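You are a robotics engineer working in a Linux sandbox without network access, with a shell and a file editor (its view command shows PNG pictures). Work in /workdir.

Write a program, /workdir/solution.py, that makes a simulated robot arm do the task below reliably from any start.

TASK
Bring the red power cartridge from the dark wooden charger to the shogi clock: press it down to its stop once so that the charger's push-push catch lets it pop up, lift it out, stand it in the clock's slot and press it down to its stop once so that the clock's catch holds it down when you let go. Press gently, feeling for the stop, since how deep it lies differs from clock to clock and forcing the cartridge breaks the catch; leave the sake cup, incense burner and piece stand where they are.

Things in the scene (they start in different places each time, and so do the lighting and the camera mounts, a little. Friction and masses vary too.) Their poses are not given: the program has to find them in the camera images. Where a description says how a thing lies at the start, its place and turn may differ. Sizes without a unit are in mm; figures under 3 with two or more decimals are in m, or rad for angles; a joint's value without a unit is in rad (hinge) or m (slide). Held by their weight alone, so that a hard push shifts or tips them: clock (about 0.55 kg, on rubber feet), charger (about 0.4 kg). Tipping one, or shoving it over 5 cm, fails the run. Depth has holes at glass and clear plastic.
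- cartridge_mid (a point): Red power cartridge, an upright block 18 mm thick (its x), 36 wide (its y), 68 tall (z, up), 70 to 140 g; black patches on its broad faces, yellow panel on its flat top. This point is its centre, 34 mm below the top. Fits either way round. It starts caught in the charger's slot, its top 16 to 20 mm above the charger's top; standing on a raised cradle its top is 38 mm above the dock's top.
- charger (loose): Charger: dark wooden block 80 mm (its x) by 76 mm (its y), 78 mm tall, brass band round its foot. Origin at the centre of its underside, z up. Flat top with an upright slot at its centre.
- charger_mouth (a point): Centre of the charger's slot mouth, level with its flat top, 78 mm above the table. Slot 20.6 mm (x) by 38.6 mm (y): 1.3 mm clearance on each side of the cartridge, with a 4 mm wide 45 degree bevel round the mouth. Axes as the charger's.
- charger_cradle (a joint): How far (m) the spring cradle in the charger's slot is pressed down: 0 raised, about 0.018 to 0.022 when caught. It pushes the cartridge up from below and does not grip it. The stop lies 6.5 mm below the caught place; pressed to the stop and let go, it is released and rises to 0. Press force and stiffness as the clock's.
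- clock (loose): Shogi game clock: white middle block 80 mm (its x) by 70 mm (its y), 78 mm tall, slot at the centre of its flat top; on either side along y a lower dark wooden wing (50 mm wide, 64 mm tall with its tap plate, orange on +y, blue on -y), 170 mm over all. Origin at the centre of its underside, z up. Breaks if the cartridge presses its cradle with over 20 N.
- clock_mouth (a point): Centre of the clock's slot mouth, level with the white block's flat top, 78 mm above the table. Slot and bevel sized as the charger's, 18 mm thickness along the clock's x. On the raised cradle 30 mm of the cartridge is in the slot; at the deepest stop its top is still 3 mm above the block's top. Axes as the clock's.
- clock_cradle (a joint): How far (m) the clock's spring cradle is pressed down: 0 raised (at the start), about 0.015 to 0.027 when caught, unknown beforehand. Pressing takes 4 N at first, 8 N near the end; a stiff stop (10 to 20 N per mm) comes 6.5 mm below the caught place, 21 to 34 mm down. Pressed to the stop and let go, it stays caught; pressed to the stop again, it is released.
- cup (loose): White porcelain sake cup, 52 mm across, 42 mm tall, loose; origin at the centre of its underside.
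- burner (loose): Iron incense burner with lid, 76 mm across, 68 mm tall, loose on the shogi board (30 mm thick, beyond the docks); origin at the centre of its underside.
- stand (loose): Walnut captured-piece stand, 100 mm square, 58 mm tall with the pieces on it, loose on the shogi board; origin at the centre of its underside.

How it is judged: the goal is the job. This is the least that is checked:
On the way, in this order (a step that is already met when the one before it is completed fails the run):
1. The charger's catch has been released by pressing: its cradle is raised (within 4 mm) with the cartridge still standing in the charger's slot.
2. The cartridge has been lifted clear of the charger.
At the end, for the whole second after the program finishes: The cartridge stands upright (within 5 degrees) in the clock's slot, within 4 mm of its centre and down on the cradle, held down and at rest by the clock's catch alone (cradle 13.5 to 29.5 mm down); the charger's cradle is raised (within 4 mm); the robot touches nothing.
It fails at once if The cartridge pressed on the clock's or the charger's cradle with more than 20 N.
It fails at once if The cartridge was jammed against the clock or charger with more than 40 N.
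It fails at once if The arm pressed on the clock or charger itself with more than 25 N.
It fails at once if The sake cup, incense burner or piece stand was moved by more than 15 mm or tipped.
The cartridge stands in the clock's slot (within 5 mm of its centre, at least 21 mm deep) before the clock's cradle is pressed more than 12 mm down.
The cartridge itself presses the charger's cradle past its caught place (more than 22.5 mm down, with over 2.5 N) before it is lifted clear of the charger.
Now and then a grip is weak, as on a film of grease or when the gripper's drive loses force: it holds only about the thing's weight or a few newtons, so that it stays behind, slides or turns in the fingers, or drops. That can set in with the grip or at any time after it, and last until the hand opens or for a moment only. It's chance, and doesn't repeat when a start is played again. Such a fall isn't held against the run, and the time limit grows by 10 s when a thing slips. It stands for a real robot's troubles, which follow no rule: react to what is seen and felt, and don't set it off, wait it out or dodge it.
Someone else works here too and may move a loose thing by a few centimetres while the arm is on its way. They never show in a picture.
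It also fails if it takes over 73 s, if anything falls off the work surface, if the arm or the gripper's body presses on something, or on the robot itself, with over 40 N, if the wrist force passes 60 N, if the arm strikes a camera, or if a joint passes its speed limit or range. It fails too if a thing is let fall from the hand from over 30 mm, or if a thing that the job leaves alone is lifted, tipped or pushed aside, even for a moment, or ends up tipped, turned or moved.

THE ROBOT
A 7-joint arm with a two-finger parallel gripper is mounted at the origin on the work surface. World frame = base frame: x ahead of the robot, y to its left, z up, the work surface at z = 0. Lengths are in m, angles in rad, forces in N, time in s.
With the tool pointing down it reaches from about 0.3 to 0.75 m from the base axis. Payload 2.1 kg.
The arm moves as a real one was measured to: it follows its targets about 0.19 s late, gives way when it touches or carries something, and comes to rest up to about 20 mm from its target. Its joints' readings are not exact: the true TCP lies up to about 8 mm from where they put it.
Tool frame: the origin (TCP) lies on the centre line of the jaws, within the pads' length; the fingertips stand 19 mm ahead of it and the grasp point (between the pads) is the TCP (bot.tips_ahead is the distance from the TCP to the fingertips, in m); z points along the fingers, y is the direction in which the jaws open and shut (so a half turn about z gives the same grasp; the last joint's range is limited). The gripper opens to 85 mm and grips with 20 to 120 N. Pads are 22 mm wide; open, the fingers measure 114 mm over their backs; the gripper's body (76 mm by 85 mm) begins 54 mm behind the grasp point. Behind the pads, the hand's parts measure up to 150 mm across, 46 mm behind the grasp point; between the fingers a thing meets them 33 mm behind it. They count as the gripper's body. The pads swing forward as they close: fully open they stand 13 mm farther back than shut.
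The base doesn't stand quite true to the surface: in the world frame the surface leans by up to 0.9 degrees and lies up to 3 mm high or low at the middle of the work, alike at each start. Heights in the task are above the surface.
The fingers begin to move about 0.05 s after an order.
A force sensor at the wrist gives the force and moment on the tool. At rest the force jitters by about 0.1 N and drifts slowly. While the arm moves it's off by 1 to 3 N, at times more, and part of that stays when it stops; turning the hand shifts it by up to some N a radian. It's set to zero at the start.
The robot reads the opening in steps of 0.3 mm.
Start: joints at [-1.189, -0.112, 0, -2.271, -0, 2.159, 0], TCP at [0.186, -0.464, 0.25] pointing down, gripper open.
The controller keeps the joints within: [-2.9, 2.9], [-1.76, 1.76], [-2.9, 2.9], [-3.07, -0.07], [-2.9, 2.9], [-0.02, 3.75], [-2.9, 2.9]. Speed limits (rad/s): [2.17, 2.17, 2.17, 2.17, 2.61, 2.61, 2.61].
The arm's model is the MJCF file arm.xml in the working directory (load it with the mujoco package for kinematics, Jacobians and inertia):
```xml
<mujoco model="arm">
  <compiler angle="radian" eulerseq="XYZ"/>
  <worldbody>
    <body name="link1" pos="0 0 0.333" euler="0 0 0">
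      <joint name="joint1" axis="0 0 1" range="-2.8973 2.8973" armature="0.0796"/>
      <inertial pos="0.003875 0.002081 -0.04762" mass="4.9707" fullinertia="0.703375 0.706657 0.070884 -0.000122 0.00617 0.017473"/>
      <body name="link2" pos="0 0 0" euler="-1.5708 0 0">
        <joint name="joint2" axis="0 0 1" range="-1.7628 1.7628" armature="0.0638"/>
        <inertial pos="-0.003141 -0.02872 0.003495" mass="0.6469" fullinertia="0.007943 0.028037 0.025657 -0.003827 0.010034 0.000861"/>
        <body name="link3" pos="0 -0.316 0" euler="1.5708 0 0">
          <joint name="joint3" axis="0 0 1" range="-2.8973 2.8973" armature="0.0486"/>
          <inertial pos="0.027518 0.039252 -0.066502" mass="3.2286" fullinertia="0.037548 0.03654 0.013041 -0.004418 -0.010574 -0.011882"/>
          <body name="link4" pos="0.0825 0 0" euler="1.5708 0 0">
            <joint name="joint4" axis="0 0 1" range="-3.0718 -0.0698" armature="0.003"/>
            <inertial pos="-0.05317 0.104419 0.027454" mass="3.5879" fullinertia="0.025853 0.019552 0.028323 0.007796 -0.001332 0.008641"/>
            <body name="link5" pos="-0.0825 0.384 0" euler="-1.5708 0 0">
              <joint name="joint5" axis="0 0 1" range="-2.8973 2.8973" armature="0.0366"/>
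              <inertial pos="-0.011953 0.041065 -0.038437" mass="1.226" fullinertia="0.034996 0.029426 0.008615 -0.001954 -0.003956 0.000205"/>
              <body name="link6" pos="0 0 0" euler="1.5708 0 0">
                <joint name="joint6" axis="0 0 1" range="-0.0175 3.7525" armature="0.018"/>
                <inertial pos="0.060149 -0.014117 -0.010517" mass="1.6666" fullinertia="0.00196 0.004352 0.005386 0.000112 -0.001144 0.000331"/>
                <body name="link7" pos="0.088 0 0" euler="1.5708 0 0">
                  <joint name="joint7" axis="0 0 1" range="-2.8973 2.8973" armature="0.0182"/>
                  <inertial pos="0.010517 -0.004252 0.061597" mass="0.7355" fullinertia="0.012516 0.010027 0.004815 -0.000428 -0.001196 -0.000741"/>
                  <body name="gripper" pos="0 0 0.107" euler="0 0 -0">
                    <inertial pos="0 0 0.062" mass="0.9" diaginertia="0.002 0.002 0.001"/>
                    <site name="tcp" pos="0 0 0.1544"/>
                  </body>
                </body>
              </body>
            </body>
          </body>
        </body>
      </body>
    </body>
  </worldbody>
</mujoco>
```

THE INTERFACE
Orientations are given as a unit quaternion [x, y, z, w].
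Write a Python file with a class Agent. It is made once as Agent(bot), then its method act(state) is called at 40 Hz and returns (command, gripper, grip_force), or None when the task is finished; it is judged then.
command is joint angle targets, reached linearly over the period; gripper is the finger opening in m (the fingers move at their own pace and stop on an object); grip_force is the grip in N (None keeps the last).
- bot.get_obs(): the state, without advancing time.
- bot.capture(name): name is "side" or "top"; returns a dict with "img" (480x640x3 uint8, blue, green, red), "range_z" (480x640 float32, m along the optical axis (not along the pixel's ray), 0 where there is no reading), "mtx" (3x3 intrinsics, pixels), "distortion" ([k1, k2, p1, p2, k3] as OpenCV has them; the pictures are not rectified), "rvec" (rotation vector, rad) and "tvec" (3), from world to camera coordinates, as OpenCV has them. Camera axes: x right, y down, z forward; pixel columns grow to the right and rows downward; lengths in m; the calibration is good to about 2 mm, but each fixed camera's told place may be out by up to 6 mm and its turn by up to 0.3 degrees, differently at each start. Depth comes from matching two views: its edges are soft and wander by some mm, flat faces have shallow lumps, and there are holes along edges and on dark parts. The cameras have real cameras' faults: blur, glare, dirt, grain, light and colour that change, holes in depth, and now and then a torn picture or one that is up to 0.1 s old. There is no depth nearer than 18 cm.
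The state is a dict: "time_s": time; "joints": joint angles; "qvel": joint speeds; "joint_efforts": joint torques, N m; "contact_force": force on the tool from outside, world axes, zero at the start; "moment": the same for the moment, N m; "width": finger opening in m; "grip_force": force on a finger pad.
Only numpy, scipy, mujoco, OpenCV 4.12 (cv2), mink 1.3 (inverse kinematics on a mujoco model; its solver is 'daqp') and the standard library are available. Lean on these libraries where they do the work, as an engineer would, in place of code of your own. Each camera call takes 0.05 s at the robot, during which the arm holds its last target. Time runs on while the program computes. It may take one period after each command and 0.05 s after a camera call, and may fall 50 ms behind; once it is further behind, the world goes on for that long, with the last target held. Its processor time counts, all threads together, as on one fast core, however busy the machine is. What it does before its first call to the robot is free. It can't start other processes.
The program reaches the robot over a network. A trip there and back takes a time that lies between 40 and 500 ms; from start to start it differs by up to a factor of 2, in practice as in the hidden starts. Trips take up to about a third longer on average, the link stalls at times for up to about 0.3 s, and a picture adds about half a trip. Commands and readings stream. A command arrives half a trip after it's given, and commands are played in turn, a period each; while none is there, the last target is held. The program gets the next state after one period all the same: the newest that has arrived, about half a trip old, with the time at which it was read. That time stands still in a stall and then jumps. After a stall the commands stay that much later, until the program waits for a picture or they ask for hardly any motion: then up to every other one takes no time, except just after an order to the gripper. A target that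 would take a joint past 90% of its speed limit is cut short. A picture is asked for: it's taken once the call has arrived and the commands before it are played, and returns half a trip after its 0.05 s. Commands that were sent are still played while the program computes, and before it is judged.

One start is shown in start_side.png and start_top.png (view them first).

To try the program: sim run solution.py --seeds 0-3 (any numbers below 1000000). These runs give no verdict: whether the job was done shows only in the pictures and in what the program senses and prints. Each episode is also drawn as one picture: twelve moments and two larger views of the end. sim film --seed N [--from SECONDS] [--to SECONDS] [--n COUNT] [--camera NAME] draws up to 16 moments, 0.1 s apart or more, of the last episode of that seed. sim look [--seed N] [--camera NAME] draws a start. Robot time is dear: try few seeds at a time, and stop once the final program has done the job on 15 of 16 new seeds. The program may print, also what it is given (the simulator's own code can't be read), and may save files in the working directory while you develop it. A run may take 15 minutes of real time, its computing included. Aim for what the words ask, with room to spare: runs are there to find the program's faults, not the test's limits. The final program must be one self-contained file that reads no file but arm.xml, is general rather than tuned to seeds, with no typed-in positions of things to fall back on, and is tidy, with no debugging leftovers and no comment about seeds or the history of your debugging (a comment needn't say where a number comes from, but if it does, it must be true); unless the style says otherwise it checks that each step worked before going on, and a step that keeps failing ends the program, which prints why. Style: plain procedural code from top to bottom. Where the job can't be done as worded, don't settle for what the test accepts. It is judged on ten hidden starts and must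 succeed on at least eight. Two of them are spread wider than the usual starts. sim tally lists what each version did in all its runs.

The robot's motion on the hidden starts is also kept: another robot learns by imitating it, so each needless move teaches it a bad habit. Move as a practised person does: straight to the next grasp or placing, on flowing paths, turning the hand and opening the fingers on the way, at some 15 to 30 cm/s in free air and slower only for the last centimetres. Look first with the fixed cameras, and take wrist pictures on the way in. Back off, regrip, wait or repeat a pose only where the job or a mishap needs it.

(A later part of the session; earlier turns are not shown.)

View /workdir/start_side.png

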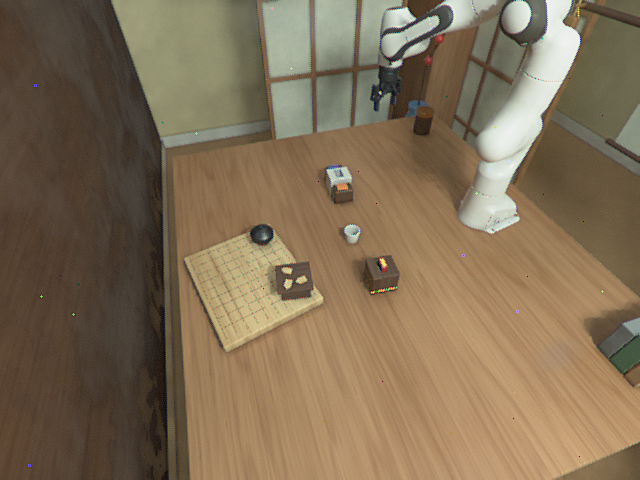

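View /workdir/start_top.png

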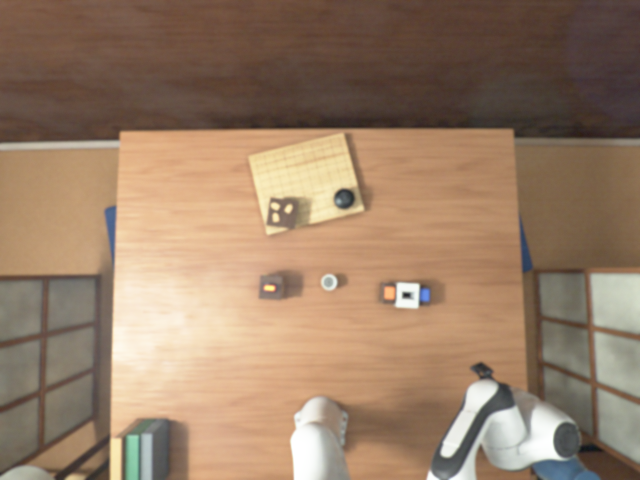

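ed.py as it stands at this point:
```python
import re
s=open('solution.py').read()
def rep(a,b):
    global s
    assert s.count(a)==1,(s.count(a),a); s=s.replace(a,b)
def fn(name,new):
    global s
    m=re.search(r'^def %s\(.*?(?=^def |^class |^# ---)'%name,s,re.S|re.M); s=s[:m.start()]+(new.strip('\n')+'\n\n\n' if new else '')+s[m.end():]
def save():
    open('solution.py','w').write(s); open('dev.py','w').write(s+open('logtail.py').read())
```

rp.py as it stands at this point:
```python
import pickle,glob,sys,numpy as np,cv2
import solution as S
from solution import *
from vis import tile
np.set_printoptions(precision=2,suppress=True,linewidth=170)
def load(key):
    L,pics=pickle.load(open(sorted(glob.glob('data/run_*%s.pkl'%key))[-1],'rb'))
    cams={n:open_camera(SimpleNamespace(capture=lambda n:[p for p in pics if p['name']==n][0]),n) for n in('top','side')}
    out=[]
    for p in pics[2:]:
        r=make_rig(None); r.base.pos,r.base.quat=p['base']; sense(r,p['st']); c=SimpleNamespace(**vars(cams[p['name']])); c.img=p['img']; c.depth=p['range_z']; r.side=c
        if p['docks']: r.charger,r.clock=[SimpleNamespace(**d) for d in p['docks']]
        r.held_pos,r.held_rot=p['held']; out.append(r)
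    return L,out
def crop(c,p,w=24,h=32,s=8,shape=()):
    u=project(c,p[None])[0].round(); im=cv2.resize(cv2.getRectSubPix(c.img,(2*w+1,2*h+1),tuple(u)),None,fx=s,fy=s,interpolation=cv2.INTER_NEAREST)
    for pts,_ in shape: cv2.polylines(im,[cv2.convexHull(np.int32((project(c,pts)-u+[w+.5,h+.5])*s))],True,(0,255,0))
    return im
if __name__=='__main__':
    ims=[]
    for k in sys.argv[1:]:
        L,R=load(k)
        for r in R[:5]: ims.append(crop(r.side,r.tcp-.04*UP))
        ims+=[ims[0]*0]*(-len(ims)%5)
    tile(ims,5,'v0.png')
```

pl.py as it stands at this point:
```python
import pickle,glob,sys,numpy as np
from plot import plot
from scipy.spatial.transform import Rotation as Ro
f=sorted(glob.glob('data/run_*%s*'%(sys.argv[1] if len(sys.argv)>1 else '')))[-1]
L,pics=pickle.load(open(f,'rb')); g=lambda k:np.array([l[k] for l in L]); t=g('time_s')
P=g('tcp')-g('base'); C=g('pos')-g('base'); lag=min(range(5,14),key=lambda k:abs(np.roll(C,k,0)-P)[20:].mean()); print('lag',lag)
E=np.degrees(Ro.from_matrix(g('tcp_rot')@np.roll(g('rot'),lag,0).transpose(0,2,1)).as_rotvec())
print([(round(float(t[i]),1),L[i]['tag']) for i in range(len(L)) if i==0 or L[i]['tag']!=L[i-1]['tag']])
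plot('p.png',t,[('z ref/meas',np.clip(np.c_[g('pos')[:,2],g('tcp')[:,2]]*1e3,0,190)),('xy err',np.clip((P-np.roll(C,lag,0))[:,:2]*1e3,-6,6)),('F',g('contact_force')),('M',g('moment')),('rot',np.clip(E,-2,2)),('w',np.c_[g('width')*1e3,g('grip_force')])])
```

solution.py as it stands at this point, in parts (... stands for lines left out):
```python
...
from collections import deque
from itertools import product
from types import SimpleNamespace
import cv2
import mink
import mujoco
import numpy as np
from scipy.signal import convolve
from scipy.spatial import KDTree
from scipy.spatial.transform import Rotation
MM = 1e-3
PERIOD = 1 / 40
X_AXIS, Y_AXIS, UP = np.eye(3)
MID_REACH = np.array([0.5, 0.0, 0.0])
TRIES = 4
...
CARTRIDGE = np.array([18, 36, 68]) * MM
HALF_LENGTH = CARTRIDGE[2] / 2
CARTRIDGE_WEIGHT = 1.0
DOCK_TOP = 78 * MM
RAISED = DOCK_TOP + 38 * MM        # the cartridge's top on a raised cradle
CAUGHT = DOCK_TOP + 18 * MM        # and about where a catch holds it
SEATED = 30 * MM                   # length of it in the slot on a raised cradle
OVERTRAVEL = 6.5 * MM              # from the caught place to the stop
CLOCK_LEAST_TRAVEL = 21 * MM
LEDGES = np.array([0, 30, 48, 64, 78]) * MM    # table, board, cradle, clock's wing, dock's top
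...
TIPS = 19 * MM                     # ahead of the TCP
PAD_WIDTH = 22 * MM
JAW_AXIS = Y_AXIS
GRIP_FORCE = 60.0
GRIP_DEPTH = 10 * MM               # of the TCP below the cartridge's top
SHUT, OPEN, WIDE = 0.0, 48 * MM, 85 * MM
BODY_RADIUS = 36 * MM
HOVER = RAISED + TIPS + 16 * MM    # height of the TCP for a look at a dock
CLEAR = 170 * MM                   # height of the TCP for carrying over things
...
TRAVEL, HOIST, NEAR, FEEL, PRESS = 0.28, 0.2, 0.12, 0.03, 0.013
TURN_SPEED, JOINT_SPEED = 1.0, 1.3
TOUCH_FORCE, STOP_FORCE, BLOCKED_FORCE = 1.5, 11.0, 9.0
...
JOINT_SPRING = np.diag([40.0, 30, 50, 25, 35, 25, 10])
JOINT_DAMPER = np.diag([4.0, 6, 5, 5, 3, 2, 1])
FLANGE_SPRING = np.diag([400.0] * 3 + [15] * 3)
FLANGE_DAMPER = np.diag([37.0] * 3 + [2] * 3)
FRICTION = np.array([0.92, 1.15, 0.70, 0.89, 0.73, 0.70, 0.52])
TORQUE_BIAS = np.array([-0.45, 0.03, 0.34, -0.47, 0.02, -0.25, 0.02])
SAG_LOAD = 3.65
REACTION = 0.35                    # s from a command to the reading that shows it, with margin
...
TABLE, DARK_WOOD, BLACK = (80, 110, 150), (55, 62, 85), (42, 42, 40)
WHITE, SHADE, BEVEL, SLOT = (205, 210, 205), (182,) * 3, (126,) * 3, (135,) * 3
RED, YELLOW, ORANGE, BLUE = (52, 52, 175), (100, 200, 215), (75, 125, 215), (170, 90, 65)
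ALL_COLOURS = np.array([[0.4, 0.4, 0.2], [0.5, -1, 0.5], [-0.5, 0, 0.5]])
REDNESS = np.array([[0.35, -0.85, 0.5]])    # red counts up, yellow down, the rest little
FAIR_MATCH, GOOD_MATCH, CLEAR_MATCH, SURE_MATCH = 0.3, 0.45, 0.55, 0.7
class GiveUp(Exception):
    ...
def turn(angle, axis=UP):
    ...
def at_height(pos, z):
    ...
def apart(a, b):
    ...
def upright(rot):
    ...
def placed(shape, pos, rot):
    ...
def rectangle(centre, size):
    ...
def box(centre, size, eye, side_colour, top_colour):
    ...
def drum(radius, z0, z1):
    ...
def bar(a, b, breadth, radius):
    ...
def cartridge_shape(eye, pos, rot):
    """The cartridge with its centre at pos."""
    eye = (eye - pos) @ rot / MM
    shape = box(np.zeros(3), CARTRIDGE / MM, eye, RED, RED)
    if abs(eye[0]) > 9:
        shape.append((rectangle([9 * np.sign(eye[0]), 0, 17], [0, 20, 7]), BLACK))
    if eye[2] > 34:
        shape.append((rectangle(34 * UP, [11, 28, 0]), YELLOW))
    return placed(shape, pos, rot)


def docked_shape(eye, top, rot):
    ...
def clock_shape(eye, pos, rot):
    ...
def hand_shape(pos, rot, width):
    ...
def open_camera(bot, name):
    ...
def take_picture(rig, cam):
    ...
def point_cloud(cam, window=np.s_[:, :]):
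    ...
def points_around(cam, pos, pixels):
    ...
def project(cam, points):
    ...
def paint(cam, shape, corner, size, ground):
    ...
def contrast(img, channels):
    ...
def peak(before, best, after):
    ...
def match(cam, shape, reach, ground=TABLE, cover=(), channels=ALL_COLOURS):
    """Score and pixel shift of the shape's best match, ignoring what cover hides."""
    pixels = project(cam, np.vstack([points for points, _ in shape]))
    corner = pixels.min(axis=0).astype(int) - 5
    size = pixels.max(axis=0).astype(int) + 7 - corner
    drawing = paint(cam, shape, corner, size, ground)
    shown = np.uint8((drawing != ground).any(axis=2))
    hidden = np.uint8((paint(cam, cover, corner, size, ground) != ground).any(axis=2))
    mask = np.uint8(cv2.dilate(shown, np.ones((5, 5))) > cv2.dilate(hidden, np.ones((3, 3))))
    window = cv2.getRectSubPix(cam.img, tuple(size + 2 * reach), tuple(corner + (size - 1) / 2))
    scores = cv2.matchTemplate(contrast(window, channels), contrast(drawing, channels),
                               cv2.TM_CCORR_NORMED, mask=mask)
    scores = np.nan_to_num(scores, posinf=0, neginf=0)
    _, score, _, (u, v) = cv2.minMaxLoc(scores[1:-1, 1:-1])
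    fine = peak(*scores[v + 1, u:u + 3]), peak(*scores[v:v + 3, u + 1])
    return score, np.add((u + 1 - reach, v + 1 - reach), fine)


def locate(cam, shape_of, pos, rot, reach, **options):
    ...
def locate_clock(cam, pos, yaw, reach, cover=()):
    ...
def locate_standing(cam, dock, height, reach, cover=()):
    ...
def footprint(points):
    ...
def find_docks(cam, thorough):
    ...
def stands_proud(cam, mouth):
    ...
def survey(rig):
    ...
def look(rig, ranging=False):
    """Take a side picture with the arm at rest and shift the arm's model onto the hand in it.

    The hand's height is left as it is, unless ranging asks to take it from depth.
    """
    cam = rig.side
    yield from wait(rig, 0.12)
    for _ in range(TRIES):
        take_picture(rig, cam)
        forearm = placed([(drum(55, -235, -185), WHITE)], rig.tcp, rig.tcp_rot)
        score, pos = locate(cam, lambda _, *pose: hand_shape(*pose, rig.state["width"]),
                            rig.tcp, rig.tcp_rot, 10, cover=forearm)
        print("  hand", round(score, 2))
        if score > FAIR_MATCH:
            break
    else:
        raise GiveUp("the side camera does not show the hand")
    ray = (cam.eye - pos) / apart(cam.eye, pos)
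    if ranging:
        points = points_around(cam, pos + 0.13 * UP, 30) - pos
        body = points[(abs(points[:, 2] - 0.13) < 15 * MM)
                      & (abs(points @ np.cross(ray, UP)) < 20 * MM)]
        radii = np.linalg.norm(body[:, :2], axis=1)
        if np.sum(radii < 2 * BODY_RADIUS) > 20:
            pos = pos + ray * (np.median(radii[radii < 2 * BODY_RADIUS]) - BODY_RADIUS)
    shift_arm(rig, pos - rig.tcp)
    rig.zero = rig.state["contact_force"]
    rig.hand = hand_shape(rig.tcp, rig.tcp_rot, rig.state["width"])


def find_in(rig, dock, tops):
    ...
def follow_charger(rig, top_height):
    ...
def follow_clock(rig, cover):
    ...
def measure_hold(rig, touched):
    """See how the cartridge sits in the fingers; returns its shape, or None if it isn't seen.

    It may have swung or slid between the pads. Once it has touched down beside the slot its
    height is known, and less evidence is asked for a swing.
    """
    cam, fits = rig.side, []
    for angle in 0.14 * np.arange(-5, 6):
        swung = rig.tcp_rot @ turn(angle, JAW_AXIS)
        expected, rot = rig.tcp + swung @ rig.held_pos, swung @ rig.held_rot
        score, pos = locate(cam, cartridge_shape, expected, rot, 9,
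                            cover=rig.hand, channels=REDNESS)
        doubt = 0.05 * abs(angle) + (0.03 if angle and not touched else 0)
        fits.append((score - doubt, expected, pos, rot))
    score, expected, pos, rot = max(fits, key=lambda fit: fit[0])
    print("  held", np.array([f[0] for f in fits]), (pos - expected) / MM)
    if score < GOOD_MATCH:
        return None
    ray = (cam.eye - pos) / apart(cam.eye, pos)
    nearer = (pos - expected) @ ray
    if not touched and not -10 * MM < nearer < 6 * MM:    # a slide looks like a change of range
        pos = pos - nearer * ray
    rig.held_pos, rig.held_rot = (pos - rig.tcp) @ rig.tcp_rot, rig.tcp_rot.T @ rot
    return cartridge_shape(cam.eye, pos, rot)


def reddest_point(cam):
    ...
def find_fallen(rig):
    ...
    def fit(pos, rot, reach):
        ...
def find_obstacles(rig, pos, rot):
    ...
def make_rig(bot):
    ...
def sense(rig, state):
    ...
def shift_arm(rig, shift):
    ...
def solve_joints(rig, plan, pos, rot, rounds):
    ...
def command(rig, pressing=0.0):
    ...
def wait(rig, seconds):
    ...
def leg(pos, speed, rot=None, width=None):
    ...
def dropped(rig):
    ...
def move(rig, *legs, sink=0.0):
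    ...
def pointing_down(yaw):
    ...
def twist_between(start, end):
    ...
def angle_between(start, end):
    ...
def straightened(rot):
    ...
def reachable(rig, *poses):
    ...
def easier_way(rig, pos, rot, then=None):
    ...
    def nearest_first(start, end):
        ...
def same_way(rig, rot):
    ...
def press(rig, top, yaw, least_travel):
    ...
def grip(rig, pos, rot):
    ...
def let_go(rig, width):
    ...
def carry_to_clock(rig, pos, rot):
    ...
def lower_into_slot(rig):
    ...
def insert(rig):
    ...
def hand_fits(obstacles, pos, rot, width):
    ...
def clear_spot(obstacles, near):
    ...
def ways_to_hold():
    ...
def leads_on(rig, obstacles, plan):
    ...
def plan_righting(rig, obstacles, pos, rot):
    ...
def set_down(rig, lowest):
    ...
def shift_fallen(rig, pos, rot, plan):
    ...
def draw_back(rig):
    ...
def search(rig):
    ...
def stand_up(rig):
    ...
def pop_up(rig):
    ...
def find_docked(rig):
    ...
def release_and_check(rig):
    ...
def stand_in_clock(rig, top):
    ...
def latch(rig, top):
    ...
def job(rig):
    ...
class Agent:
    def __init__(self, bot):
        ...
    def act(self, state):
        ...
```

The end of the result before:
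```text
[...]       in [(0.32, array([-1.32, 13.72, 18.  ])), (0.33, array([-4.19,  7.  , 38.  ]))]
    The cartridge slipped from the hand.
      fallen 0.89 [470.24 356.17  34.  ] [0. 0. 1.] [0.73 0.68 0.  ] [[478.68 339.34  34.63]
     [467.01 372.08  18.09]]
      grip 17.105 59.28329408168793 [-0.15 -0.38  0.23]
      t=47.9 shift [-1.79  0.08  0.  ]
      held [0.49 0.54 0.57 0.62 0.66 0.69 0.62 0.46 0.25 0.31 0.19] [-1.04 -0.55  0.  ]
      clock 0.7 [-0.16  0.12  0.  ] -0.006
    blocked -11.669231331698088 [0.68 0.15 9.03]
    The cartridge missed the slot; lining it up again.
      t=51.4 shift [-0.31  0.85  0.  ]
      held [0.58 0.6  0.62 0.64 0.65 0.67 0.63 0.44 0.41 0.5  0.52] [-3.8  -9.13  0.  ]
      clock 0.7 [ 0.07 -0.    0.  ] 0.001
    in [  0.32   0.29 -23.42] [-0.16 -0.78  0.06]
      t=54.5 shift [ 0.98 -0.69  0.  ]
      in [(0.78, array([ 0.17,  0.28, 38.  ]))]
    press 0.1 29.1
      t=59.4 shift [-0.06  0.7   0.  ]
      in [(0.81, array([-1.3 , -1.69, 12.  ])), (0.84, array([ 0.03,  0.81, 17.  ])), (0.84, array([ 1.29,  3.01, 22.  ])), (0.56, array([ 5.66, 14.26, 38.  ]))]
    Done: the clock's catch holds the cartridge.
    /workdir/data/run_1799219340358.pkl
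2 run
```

```bash
cd /workdir; python - <<'E'
from ed import *
rep('''    """Score and pixel shift of the shape's best match, ignoring what cover hides."""''','''    """Score and pixel shift of the shape's best match.

    What cover hides is left out, and a shape that is mostly hidden scores less.
    """''')
rep('''    mask = np.uint8(cv2.dilate(shown, np.ones((5, 5))) > cv2.dilate(hidden, np.ones((3, 3))))
''','''    shown = cv2.dilate(shown, np.ones((5, 5)))
    mask = np.uint8(shown > cv2.dilate(hidden, np.ones((3, 3))))
''')
rep('''    return score, np.add((u''','''    score *= min(1.0, mask.sum() / (0.4 * shown.sum()))
    return score, np.add((u''')
rep('''        fits.append((score - doubt, expected, pos, rot))
    score, expected, pos, rot = max(fits, key=lambda fit: fit[0])
    print("  held", np.array([f[0] for f in fits]), (pos - expected) / MM)''','''        nearer = (pos - expected) @ ray
        doubt += max(-nearer - 10 * MM, 0) / (60 * MM)    # it would hardly slide upwards
        fits.append((score - doubt, nearer, pos, rot))
    score, nearer, pos, rot = max(fits, key=lambda fit: fit[0])
    print("  held", np.array([f[0] for f in fits]), round(nearer / MM, 1))''')
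rep('''    ray = (cam.eye - pos) / apart(cam.eye, pos)
    nearer = (pos - expected) @ ray
    if not touched and not -10 * MM < nearer < 6 * MM:    # a slide looks like a change of range''','''    if nearer > 6 * MM and not touched:    # it only seems nearer: it has slid down''')
rep('''    cam, fits = rig.side, []
''','''    cam, fits = rig.side, []
    ray = (cam.eye - rig.tcp) / apart(cam.eye, rig.tcp)
''')
save()
E
cat > n.py <<'E'
from rp import *
ims=[]
for f in sorted(glob.glob('data/run_*'))[6:]:
    k=f[-12:-4]; L,R=load(k)
    for r in R:
        if r.held_pos is not None:
            w=r.state['width']; fa=placed([(drum(55,-235,-185),WHITE)],r.tcp,r.tcp_rot); s,r.tcp=locate(r.side,lambda _,*p:hand_shape(*p,w),r.tcp,r.tcp_rot,10,cover=fa); r.hand=hand_shape(r.tcp,r.tcp_rot,w)
            print(k[-4:],r.tcp[:2],round(s,2),end=''); sh=measure_hold(r,False)
            if k[-4:] in('0358','4646','1982'): ims.append(crop(r.side,r.tcp-.02*UP,w=24,h=28,s=10,shape=(sh or [])+r.hand[-3:-1]))
tile(ims,4,'v0.png')
E
python n.py
```

View /workdir/v0.png

```text
1069 [0.39 0.23] 0.55  held [0.22 0.27 0.38 0.51 0.59 0.72 0.65 0.45 0.35 0.25 0.18] -4.0
1982 [0.43 0.29] 0.46  held [0.3  0.35 0.45 0.54 0.64 0.72 0.72 0.45 0.42 0.19 0.14] -5.2
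2463 [ 0.58 -0.2 ] 0.6  held [0.67 0.68 0.7  0.75 0.83 0.91 0.83 0.68 0.59 0.4  0.19] 2.9
2494 [ 0.51 -0.22] 0.69  held [0.61 0.66 0.69 0.73 0.79 0.88 0.81 0.66 0.6  0.41 0.19] 1.3
4541 [0.54 0.18] 0.51  held [0.35 0.33 0.42 0.53 0.68 0.81 0.77 0.63 0.35 0.18 0.15] -5.1
0568 [ 0.57 -0.23] 0.66  held [ 0.7   0.73  0.77  0.81  0.85  0.92  0.85  0.81  0.36  0.1  -0.02] 0.1
1263 [0.46 0.15] 0.64  held [ 0.52  0.54  0.54  0.66  0.74  0.81  0.78  0.67  0.45  0.37 -0.39] -3.2
4548 [0.46 0.38] 0.41  held [0.23 0.25 0.33 0.42 0.54 0.68 0.6  0.49 0.44 0.3  0.23] -5.9
0637 [ 0.49 -0.31] 0.66  held [0.68 0.71 0.73 0.76 0.82 0.89 0.87 0.81 0.65 0.69 0.46] 18.6
0900 [ 0.53 -0.31] 0.66  held [0.73 0.78 0.8  0.83 0.85 0.92 0.88 0.75 0.71 0.68 0.44] 19.2
4357 [0.52 0.23] 0.55  held [0.64 0.66 0.68 0.73 0.72 0.66 0.42 0.37 0.05 0.22 0.18] 2.4
4704 [0.61 0.13] 0.58  held [0.69 0.71 0.79 0.84 0.76 0.68 0.64 0.6  0.37 0.24 0.41] 3.8
2869 [0.46 0.32] 0.47  held [0.28 0.26 0.3  0.38 0.52 0.69 0.67 0.46 0.34 0.29 0.23] -6.3
4435 [0.62 0.29] 0.52  held [0.4  0.43 0.53 0.62 0.7  0.82 0.7  0.51 0.48 0.13 0.01] -2.7
8173 [ 0.48 -0.27] 0.59  held [0.25 0.44 0.51 0.75 0.86 0.89 0.8  0.75 0.72 0.69 0.65] -1.4
1912 [ 0.57 -0.3 ] 0.55  held [0.62 0.65 0.67 0.71 0.75 0.82 0.79 0.73 0.56 0.55 0.34] 0.7
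4565 [0.5  0.21] 0.68  held [-0.13 -0.14 -0.18 -0.15 -0.18 -0.06  0.03  0.52  0.7   0.43  0.37] 5.9
4565 [0.54 0.23] 0.62  held [0.41 0.39 0.49 0.6  0.66 0.85 0.8  0.59 0.42 0.21 0.16] -0.2
4646 [0.49 0.34] 0.55  held [ 0.26  0.29  0.36  0.44  0.53  0.62  0.57  0.36  0.44 -0.03 -0.06] -5.7
4646 [0.49 0.34] 0.52  held [ 0.29  0.31  0.36  0.41  0.51  0.65  0.57  0.44 -0.04  0.49 -0.05] -8.7
0358 [0.58 0.12] 0.55  held [ 0.31  0.31  0.33  0.39  0.48  0.58  0.59  0.61  0.32  0.16 -0.07] 6.7
0358 [0.56 0.14] 0.54  held [ 0.28  0.29  0.33  0.41  0.5   0.6   0.58  0.52  0.28 -0.15  0.51] -7.9
0358 [0.56 0.14] 0.56  held [0.45 0.48 0.52 0.59 0.64 0.68 0.62 0.46 0.25 0.31 0.18] -0.9
0358 [0.55 0.13] 0.55  held [ 0.42  0.42  0.43  0.48  0.54  0.67  0.6  -0.04  0.09  0.47  0.49] -9.9
```

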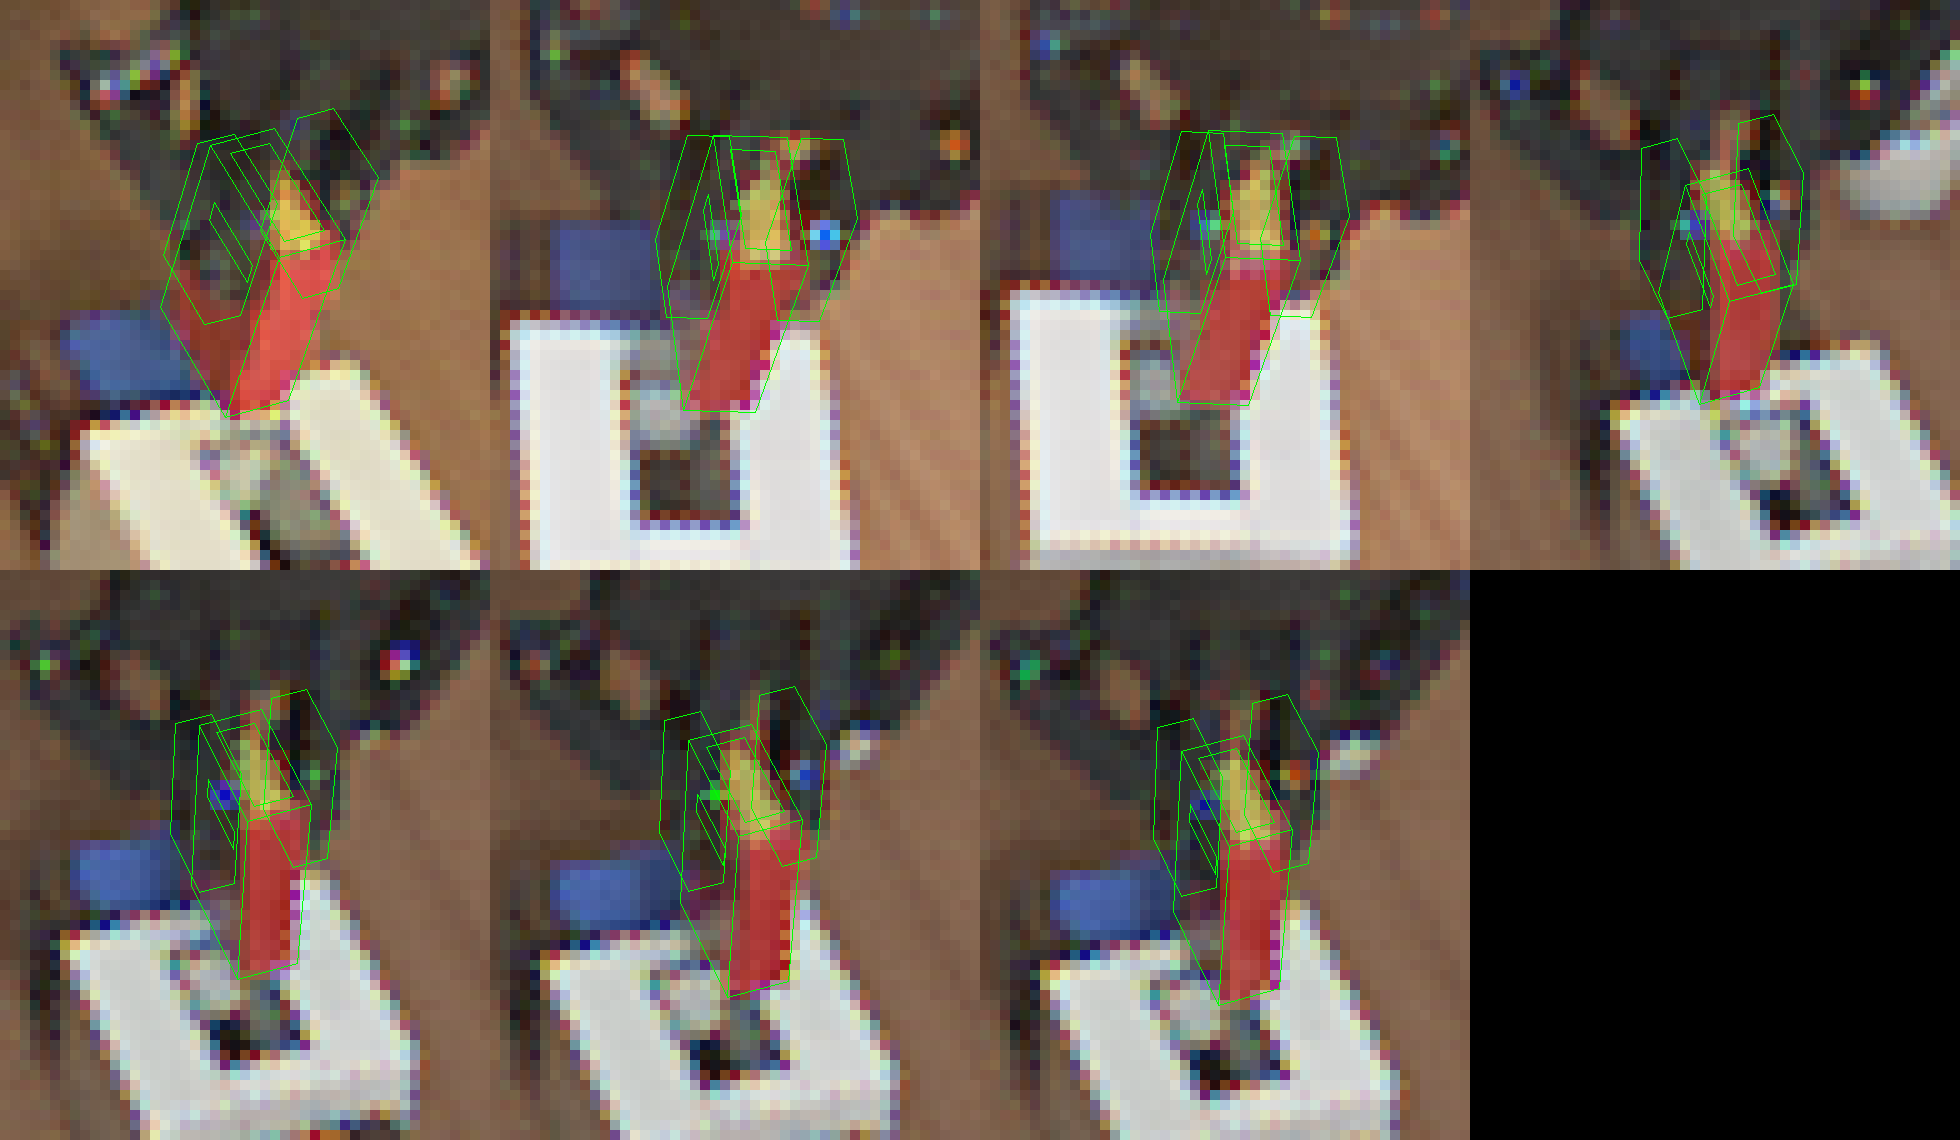

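```bash
cd /workdir; python - <<'E'
from ed import *
rep('0.4 * shown.sum()','0.25 * shown.sum()')
rep('''    shape = box(np.zeros(3), CARTRIDGE / MM, eye, RED, RED)
''','''    shape = []
    for corners, _ in box(np.zeros(3), CARTRIDGE / MM, eye, RED, RED):
        facing = np.sign(corners.mean(axis=0)) @ eye / np.linalg.norm(eye)
        vivid = min(facing / VIV, 1.0)    # a face seen at a grazing angle looks dull
        shape.append((corners, tuple(vivid * np.array(RED) + (1 - vivid) * np.array(DARK_WOOD))))
''')
rep('cv2.dilate(hidden, np.ones((3, 3)))','cv2.dilate(hidden, np.ones((DIL, DIL)))')
save()
E
cat > n.py <<'E'
from rp import *; import io,contextlib
D=[];S.DIL=3;T=[]
for f in sorted(glob.glob('data/run_*'))[6:]:
    k=f[-12:-4]; L,R=load(k)
    for i,r in enumerate(R):
        if r.held_pos is not None or i==1:
            w=r.state['width']; fa=placed([(drum(55,-235,-185),WHITE)],r.tcp,r.tcp_rot); s,r.tcp=locate(r.side,lambda _,*p:hand_shape(*p,w),r.tcp,r.tcp_rot,10,cover=fa); r.hand=hand_shape(r.tcp,r.tcp_rot,w); r.k=k[-4:]; (T if i==1 else D).append(r)
print([r.k for r in D])
for S.VIV,S.DIL in product((.01,.5,.8,1.2),(3,1)):
    o=[]
    for r in D:
        f=io.StringIO()
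        with contextlib.redirect_stdout(f): measure_hold(SimpleNamespace(**vars(r)),True)
        o.append([float(x) for x in f.getvalue().replace('[',' ').replace(']',' ').split()[1:]])
    o=np.array(o); sc=o[:,:11]; print(S.VIV,S.DIL,sc.max(1).mean().round(3),sc.max(1).min(),'dock',np.mean([locate_standing(r.side,r.charger,RAISED,3,r.hand)[0] for r in T]).round(3),'\n  gain',((np.delete(sc,5,1).max(1)-sc[:,5])*100).round().astype(int),'\n  near',o[:,11].round().astype(int))
E
OMP_NUM_THREADS=1 python n.py
```

```text
['1069', '1982', '2463', '2494', '4541', '0568', '1263', '4548', '0637', '0900', '4357', '4704', '2869', '4435', '8173', '1912', '4565', '4565', '4646', '4646', '0358', '0358', '0358', '0358']
0.01 3 0.816 0.67 dock 0.87 
  gain [-4 -2 -5 -4 -1 -4 -1 -5  1 -1 10 19 -9 -4  0  0 72 -2 -2 -8  1 -4  0 -4] 
  near [ -4  -5   3   1  -5   0  -3  -6  21  19   2   4  -6  -3  -1   1   6   0  -6  -9  -1  -8  -6 -10]
0.01 1 0.799 0.47 dock 0.869 
  gain [ -6  -3  -5  -5  -5  -3  -3  -7   2  -1  16  15  -8 -13  -1  -2  29  -1  -2  -8   0  -5   0  -6] 
  near [-4 -5  3  2 -4  0 -2 -6 21 20  3  4 -6 -2 -1  2 11  0 -4 -8 -5 -7  0 -9]
0.5 3 0.868 0.64 dock 0.898 
  gain [ -4  -1  -5  -4  -2  -3  -1  -1   1  -1  14  20  -9  -3   0  -1  35  -5  -3 -10  -1  -5   0  -6] 
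  near [ -4  -5   3   1  -4   0  -3  -6  21  19   3   4  -6  -2   1   1  -5   0  -5  -9  -8  -8   0 -10]
0.5 1 0.852 0.46 dock 0.898 
  gain [-10  -2  -5  -4  -6  -5  -4  -2   2  -1  21  16  -8 -14  -1  -1  29  -3  -8 -10  -1  -6   0  -8] 
  near [ -4  -5   3   2  -4   0  -2  -6  21  20   4   4  -6  -2  -1   2 -13   0  -4  -8  -5  -7   1  -9]
0.8 3 0.855 0.38 dock 0.896 
  gain [-8 -1 -5 -4 -3 -1 -1 -1  1 -2 16 19 -9 -1  0 -1 18 -7 -1 -8 -1 -6  0 -5] 
  near [ -4  -5   2   1  -4   0  -3  -6  21  19   3   4  -7  -2  -2   1 -33   0  -5  -8  -8  -8   0 -10]
0.8 1 0.837 0.35 dock 0.896 
  gain [-11   0  -5  -5  -7  -3  -4  -3   1  -2  24  17  -7 -13  -2  -1  21  -6  -5 -12  -1  -7  -1  -8] 
  near [ -4  -5   3   2  -3   0  -2  -6  21  20   4   4  -6  -2  -1   1 -38   1  -4  -8  -5  -7   1  -8]
1.2 3 0.848 0.36 dock 0.888 
  gain [-9  1 -5 -5 -5 -1 -2 -1  0 -3 20 19 -9  0 -1  0 16 -7  1 -8 -1 -7 -1 -6] 
  near [ -4 -10   3   1  -4   0  -3  -6  19  20   3   4  -7  -8  -1   1 -33   0 -11  -8  -8  -8   0 -10]
1.2 1 0.814 0.34 dock 0.887 
  gain [-11   1  -2  -5  -8  -3  -3  -3   0  -2  25  17  -9 -12  -3  -2  19  -6  -3 -10  -2  -6  -2  -7] 
  near [ -4 -10   3   2  -3   0  -2  -6  21  20   4   4  -6  -2  -1   2 -36   1  -3  -7  -5  -6   1  -8]
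```

```bash
cd /workdir; python - <<'E'
from ed import *
import ed,re
rep('min(facing / VIV, 1.0)','min(2 * facing, 1.0)')
rep('''    shown = np.uint8((drawing != ground).any(axis=2))
    hidden = np.uint8((paint(cam, cover, corner, size, ground) != ground).any(axis=2))
    shown = cv2.dilate(shown, np.ones((5, 5)))
    mask = np.uint8(shown > cv2.dilate(hidden, np.ones((DIL, DIL))))
''','''    shown = cv2.dilate(np.uint8((drawing != ground).any(axis=2)), np.ones((5, 5)))
    mask = shown * (paint(cam, cover, corner, size, ground) == ground).all(axis=2)
''')
rep('(0.03 if angle and not touched else 0)','(angle != 0) * (0.02 if touched else 0.05)')
save()
ed.s=re.sub(r'^ *print\("(  |press"|in"|blocked").*\n','',ed.s,flags=re.M); open('solution.py','w').write(ed.s)
E
grep -n 'print(' solution.py; awk 'length>100{print FILENAME": "FNR}' solution.py; wc -l solution.py; sim run solution.py --seeds 100-107
```

```text
299:def footprint(points):
318:        centre, sides, heading = footprint(cloud[labels == label])
783:            print("The cartridge missed the slot; lining it up again.")
1012:        print("The cartridge slipped from the hand.")
1038:    print("Done: the clock's catch holds the cartridge.")
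1052:            print(f"Stopped: {reason}.")
1053 solution.py
seed 100: ran (22.32 s, 0.23 s of it while the program computed)
  peaks (forces smoothed over 0.04 s; joint_speed as a share of its limit): {'wrist_N': 12.39, 'joint_speed': 0.37}
  printed:
    Done: the clock's catch holds the cartridge.
seed 101: ran (22.47 s, 0.27 s of it while the program computed)
  peaks (forces smoothed over 0.04 s; joint_speed as a share of its limit): {'wrist_N': 12.77, 'joint_speed': 0.32}
  printed:
    Done: the clock's catch holds the cartridge.
seed 102: ran (22.43 s, 0.23 s of it while the program computed)
  peaks (forces smoothed over 0.04 s; joint_speed as a share of its limit): {'wrist_N': 12.15, 'joint_speed': 0.35}; upsets: ['clock was moved 26 mm at 11.7 s']
  printed:
    Done: the clock's catch holds the cartridge.
seed 103: ran (21.2 s, 0.28 s of it while the program computed)
  peaks (forces smoothed over 0.04 s; joint_speed as a share of its limit): {'wrist_N': 12.44, 'joint_speed': 0.31}; upsets: ['clock was moved 18 mm at 10.2 s']
  printed:
    Done: the clock's catch holds the cartridge.
seed 104: ran (21.26 s, 0.23 s of it while the program computed)
  peaks (forces smoothed over 0.04 s; joint_speed as a share of its limit): {'wrist_N': 12.2, 'joint_speed': 0.38}
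  printed:
    Done: the clock's catch holds the cartridge.
seed 105: ran (22.51 s, 0.24 s of it while the program computed)
  peaks (forces smoothed over 0.04 s; joint_speed as a share of its limit): {'wrist_N': 12.52, 'joint_speed': 0.37}; upsets: ['clock was moved 29 mm at 12.0 s']
  printed:
    Done: the clock's catch holds the cartridge.
seed 106: ran (21.69 s, 0.24 s of it while the program computed)
  peaks (forces smoothed over 0.04 s; joint_speed as a share of its limit): {'wrist_N': 12.93, 'joint_speed': 0.37}
  printed:
    Done: the clock's catch holds the cartridge.
seed 107: ran (22.72 s, 0.25 s of it while the program computed)
  peaks (forces smoothed over 0.04 s; joint_speed as a share of its limit): {'wrist_N': 12.57, 'joint_speed': 0.38}
  printed:
    Done: the clock's catch holds the cartridge.
seed 100 drawn, picture: /workdir/pics/film_44_100.png
seed 101 drawn, picture: /workdir/pics/film_44_101.png
seed 102 drawn, picture: /workdir/pics/film_44_102.png
seed 103 drawn, picture: /workdir/pics/film_44_103.png
seed 104 drawn, picture: /workdir/pics/film_44_104.png
seed 105 drawn, picture: /workdir/pics/film_44_105.png
seed 106 drawn, picture: /workdir/pics/film_44_106.png
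seed 107 drawn, picture: /workdir/pics/film_44_107.png
8 run
```

```bash
cd /workdir; sim run solution.py --seeds 108-115 | grep -v drawn; python - <<'E'
import cv2,glob,numpy as np
ims=[]
for s in range(100,116):
    im=cv2.imread(glob.glob(f'pics/film_*_{s}.png')[0]); a=cv2.resize(im[810:1030,840:1050],None,fx=2.3,fy=2.3,interpolation=cv2.INTER_CUBIC); cv2.putText(a,str(s),(5,20),0,.7,(0,255,255),2); ims.append(a)
cv2.imwrite('v0.png',np.vstack([np.hstack(ims[i:i+4]) for i in range(0,16,4)]))
E
sim tally | tail -8
```

View /workdir/v0.png

```text
seed 108: ran (21.53 s, 0.23 s of it while the program computed)
  peaks (forces smoothed over 0.04 s; joint_speed as a share of its limit): {'wrist_N': 12.34, 'joint_speed': 0.37}; upsets: ['clock was moved 27 mm at 11.1 s']
  printed:
    Done: the clock's catch holds the cartridge.
seed 109: ran (21.0 s, 0.25 s of it while the program computed)
  peaks (forces smoothed over 0.04 s; joint_speed as a share of its limit): {'wrist_N': 12.43, 'joint_speed': 0.33}
  printed:
    Done: the clock's catch holds the cartridge.
seed 110: ran (25.32 s, 0.28 s of it while the program computed)
  peaks (forces smoothed over 0.04 s; joint_speed as a share of its limit): {'wrist_N': 12.29, 'joint_speed': 0.27}
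  printed:
    The cartridge slipped from the hand.
    Done: the clock's catch holds the cartridge.
seed 111: ran (22.49 s, 0.23 s of it while the program computed)
  peaks (forces smoothed over 0.04 s; joint_speed as a share of its limit): {'wrist_N': 13.23, 'joint_speed': 0.36}
  printed:
    Done: the clock's catch holds the cartridge.
seed 112: ran (22.04 s, 0.24 s of it while the program computed)
  peaks (forces smoothed over 0.04 s; joint_speed as a share of its limit): {'wrist_N': 12.49, 'joint_speed': 0.36}
  printed:
    Done: the clock's catch holds the cartridge.
seed 113: ran (23.33 s, 0.26 s of it while the program computed)
  peaks (forces smoothed over 0.04 s; joint_speed as a share of its limit): {'wrist_N': 12.27, 'joint_speed': 0.48}
  printed:
    Done: the clock's catch holds the cartridge.
seed 114: ran (20.85 s, 0.28 s of it while the program computed)
  peaks (forces smoothed over 0.04 s; joint_speed as a share of its limit): {'wrist_N': 12.09, 'joint_speed': 0.34}
  printed:
    Done: the clock's catch holds the cartridge.
seed 115: ran (20.71 s, 0.26 s of it while the program computed)
  peaks (forces smoothed over 0.04 s; joint_speed as a share of its limit): {'wrist_N': 12.42, 'joint_speed': 0.34}
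  printed:
    Done: the clock's catch holds the cartridge.
8 run
version 7, dev2.py: 3 runs, on seeds 7-9; peak wrist force 13 N, highest fall 76 mm, largest shift of a thing to be left alone 3 mm
version 8, dev2.py: 2 runs, on seeds 10-11; peak wrist force 12 N, highest fall 0 mm, largest shift of a thing to be left alone 0 mm
version 9, dev2.py: 2 runs, on seeds 12-13; peak wrist force 12 N, highest fall 0 mm, largest shift of a thing to be left alone 0 mm
version 10, dev2.py: 1 runs, on seeds 14; peak wrist force 12 N, highest fall 2 mm, largest shift of a thing to be left alone 0 mm
version 11, dev2.py: 1 runs, on seeds 8; peak wrist force 14 N, highest fall 77 mm, largest shift of a thing to be left alone 0 mm
version 12, dev2.py: 4 runs, on seeds 15-18; peak wrist force 13 N, highest fall 44 mm, largest shift of a thing to be left alone 0 mm
version 13, dev2.py: 2 runs, on seeds 19-20; peak wrist force 13 N, highest fall 32 mm, largest shift of a thing to be left alone 0 mm
version 14, solution.py as it stands: 16 runs, on seeds 100-115; peak wrist force 13 N, highest fall 0 mm, largest shift of a thing to be left alone 0 mm
```

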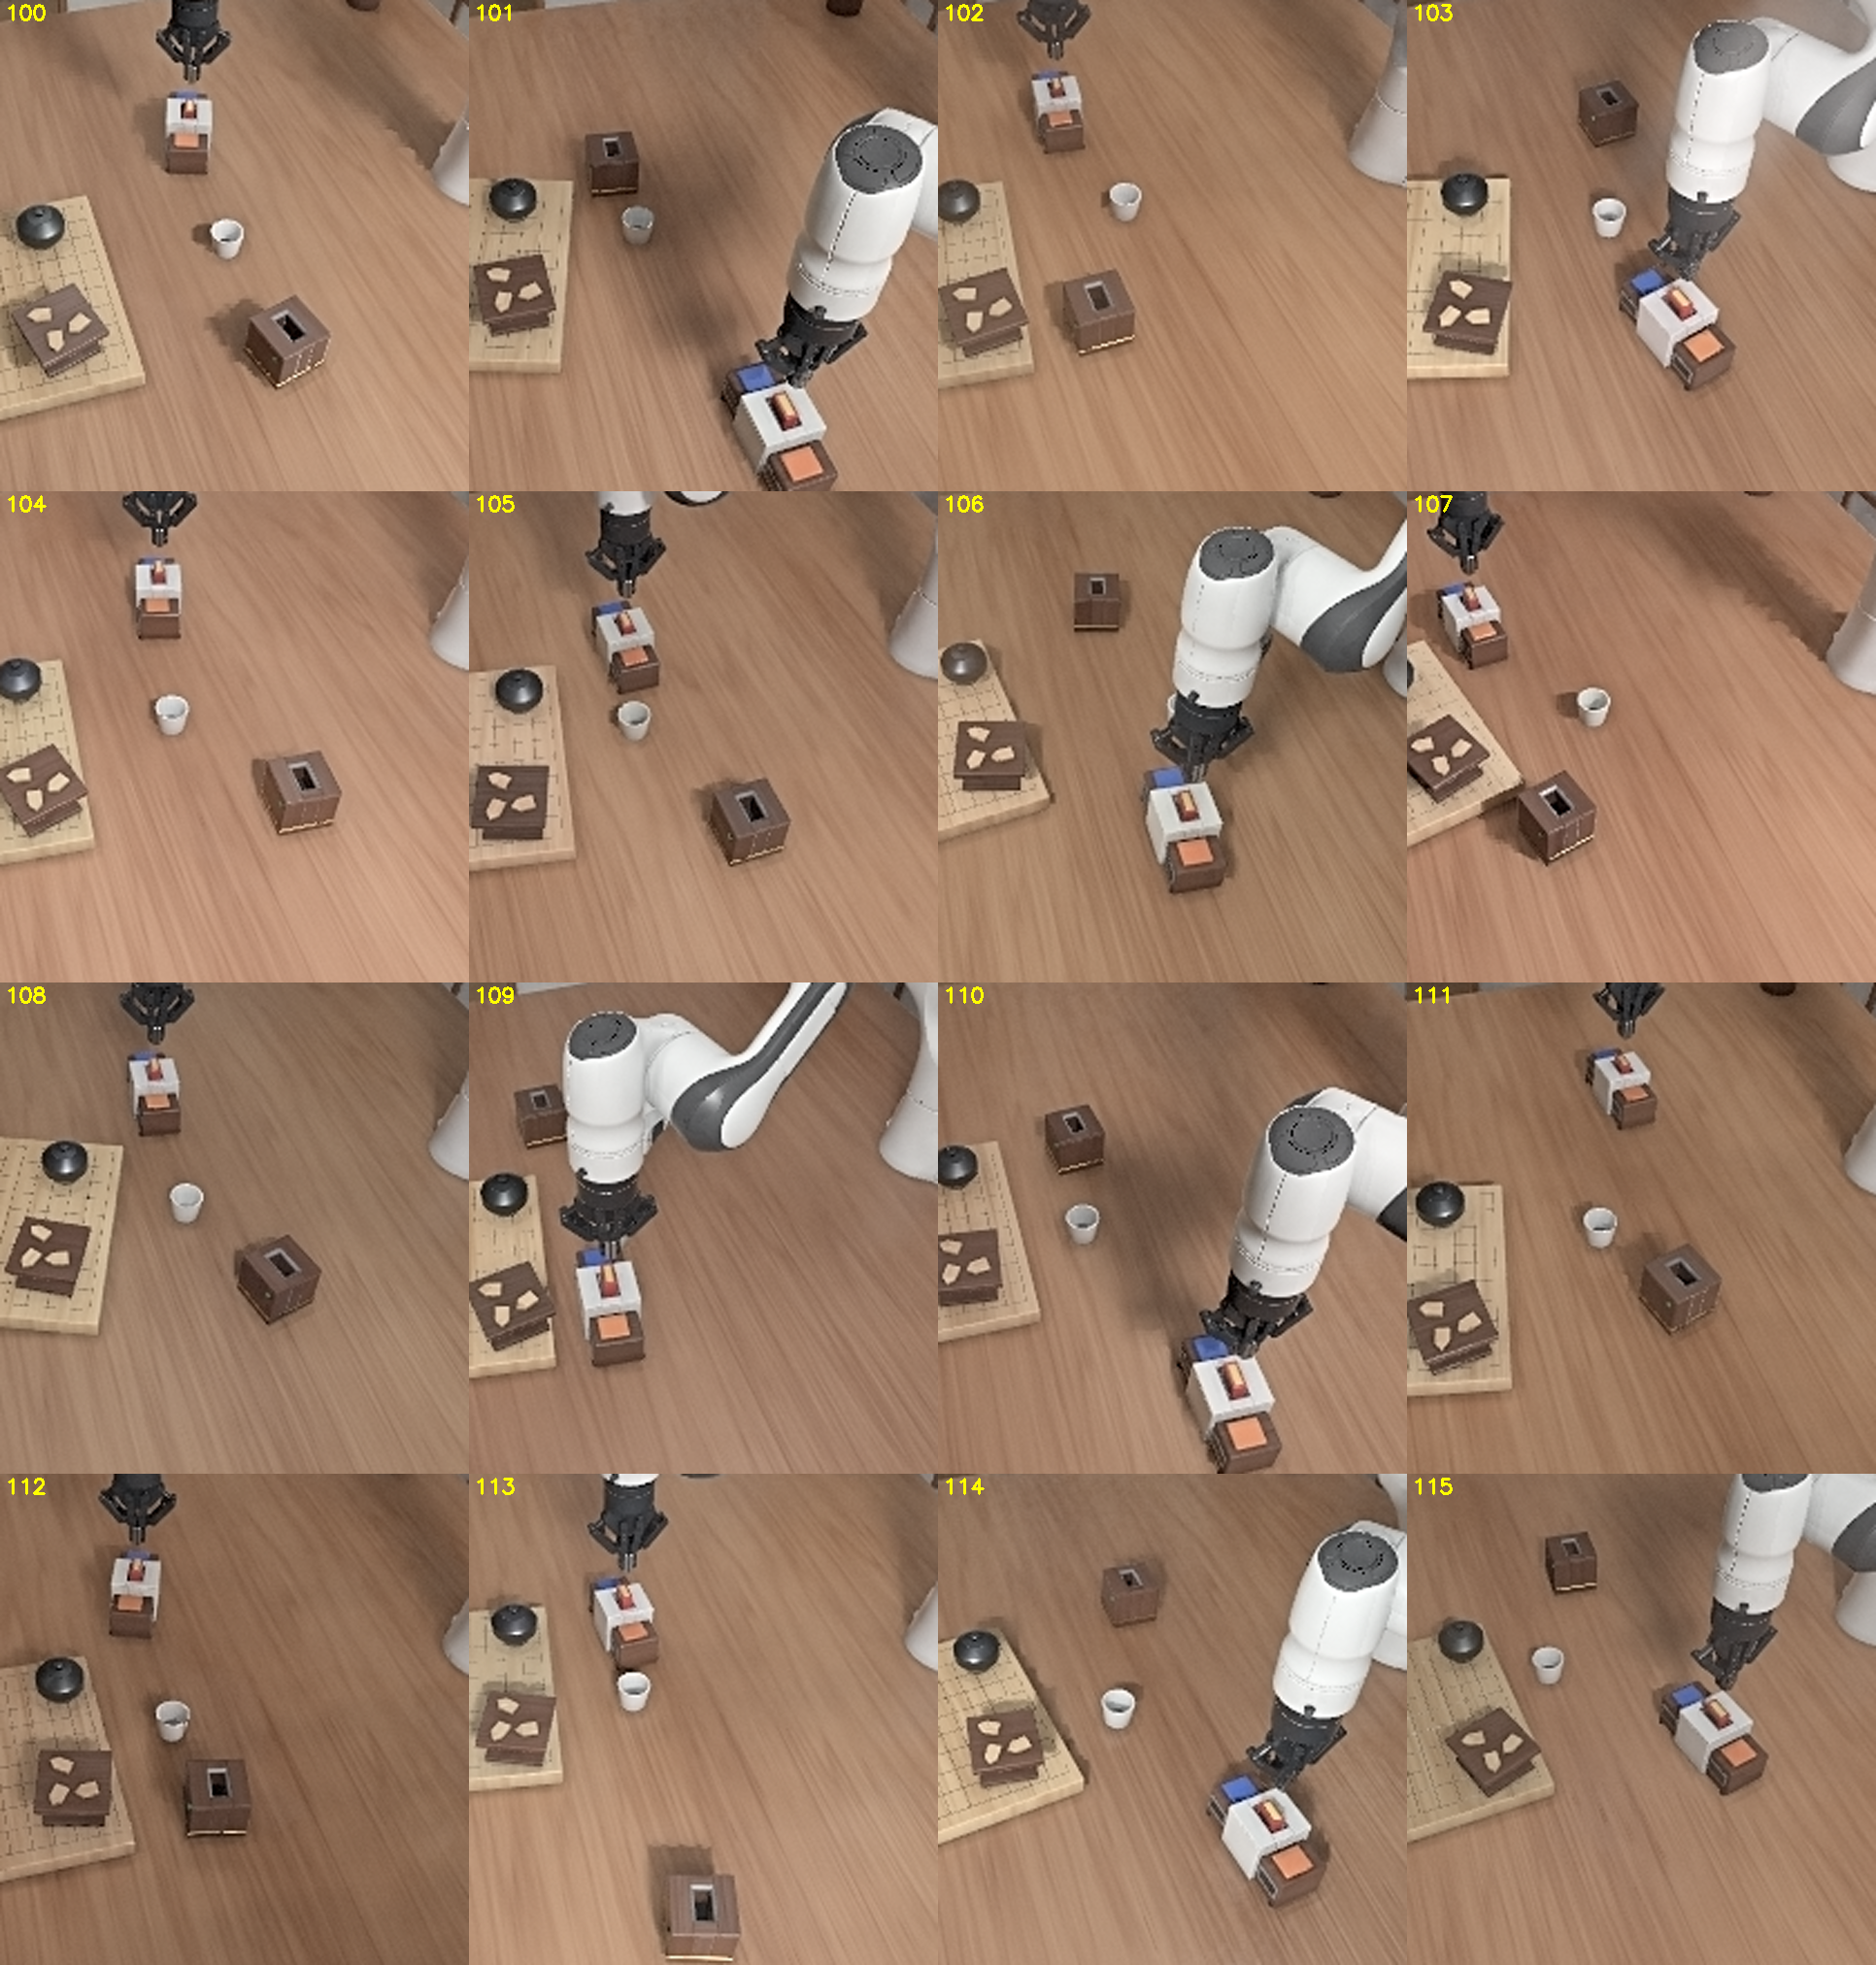

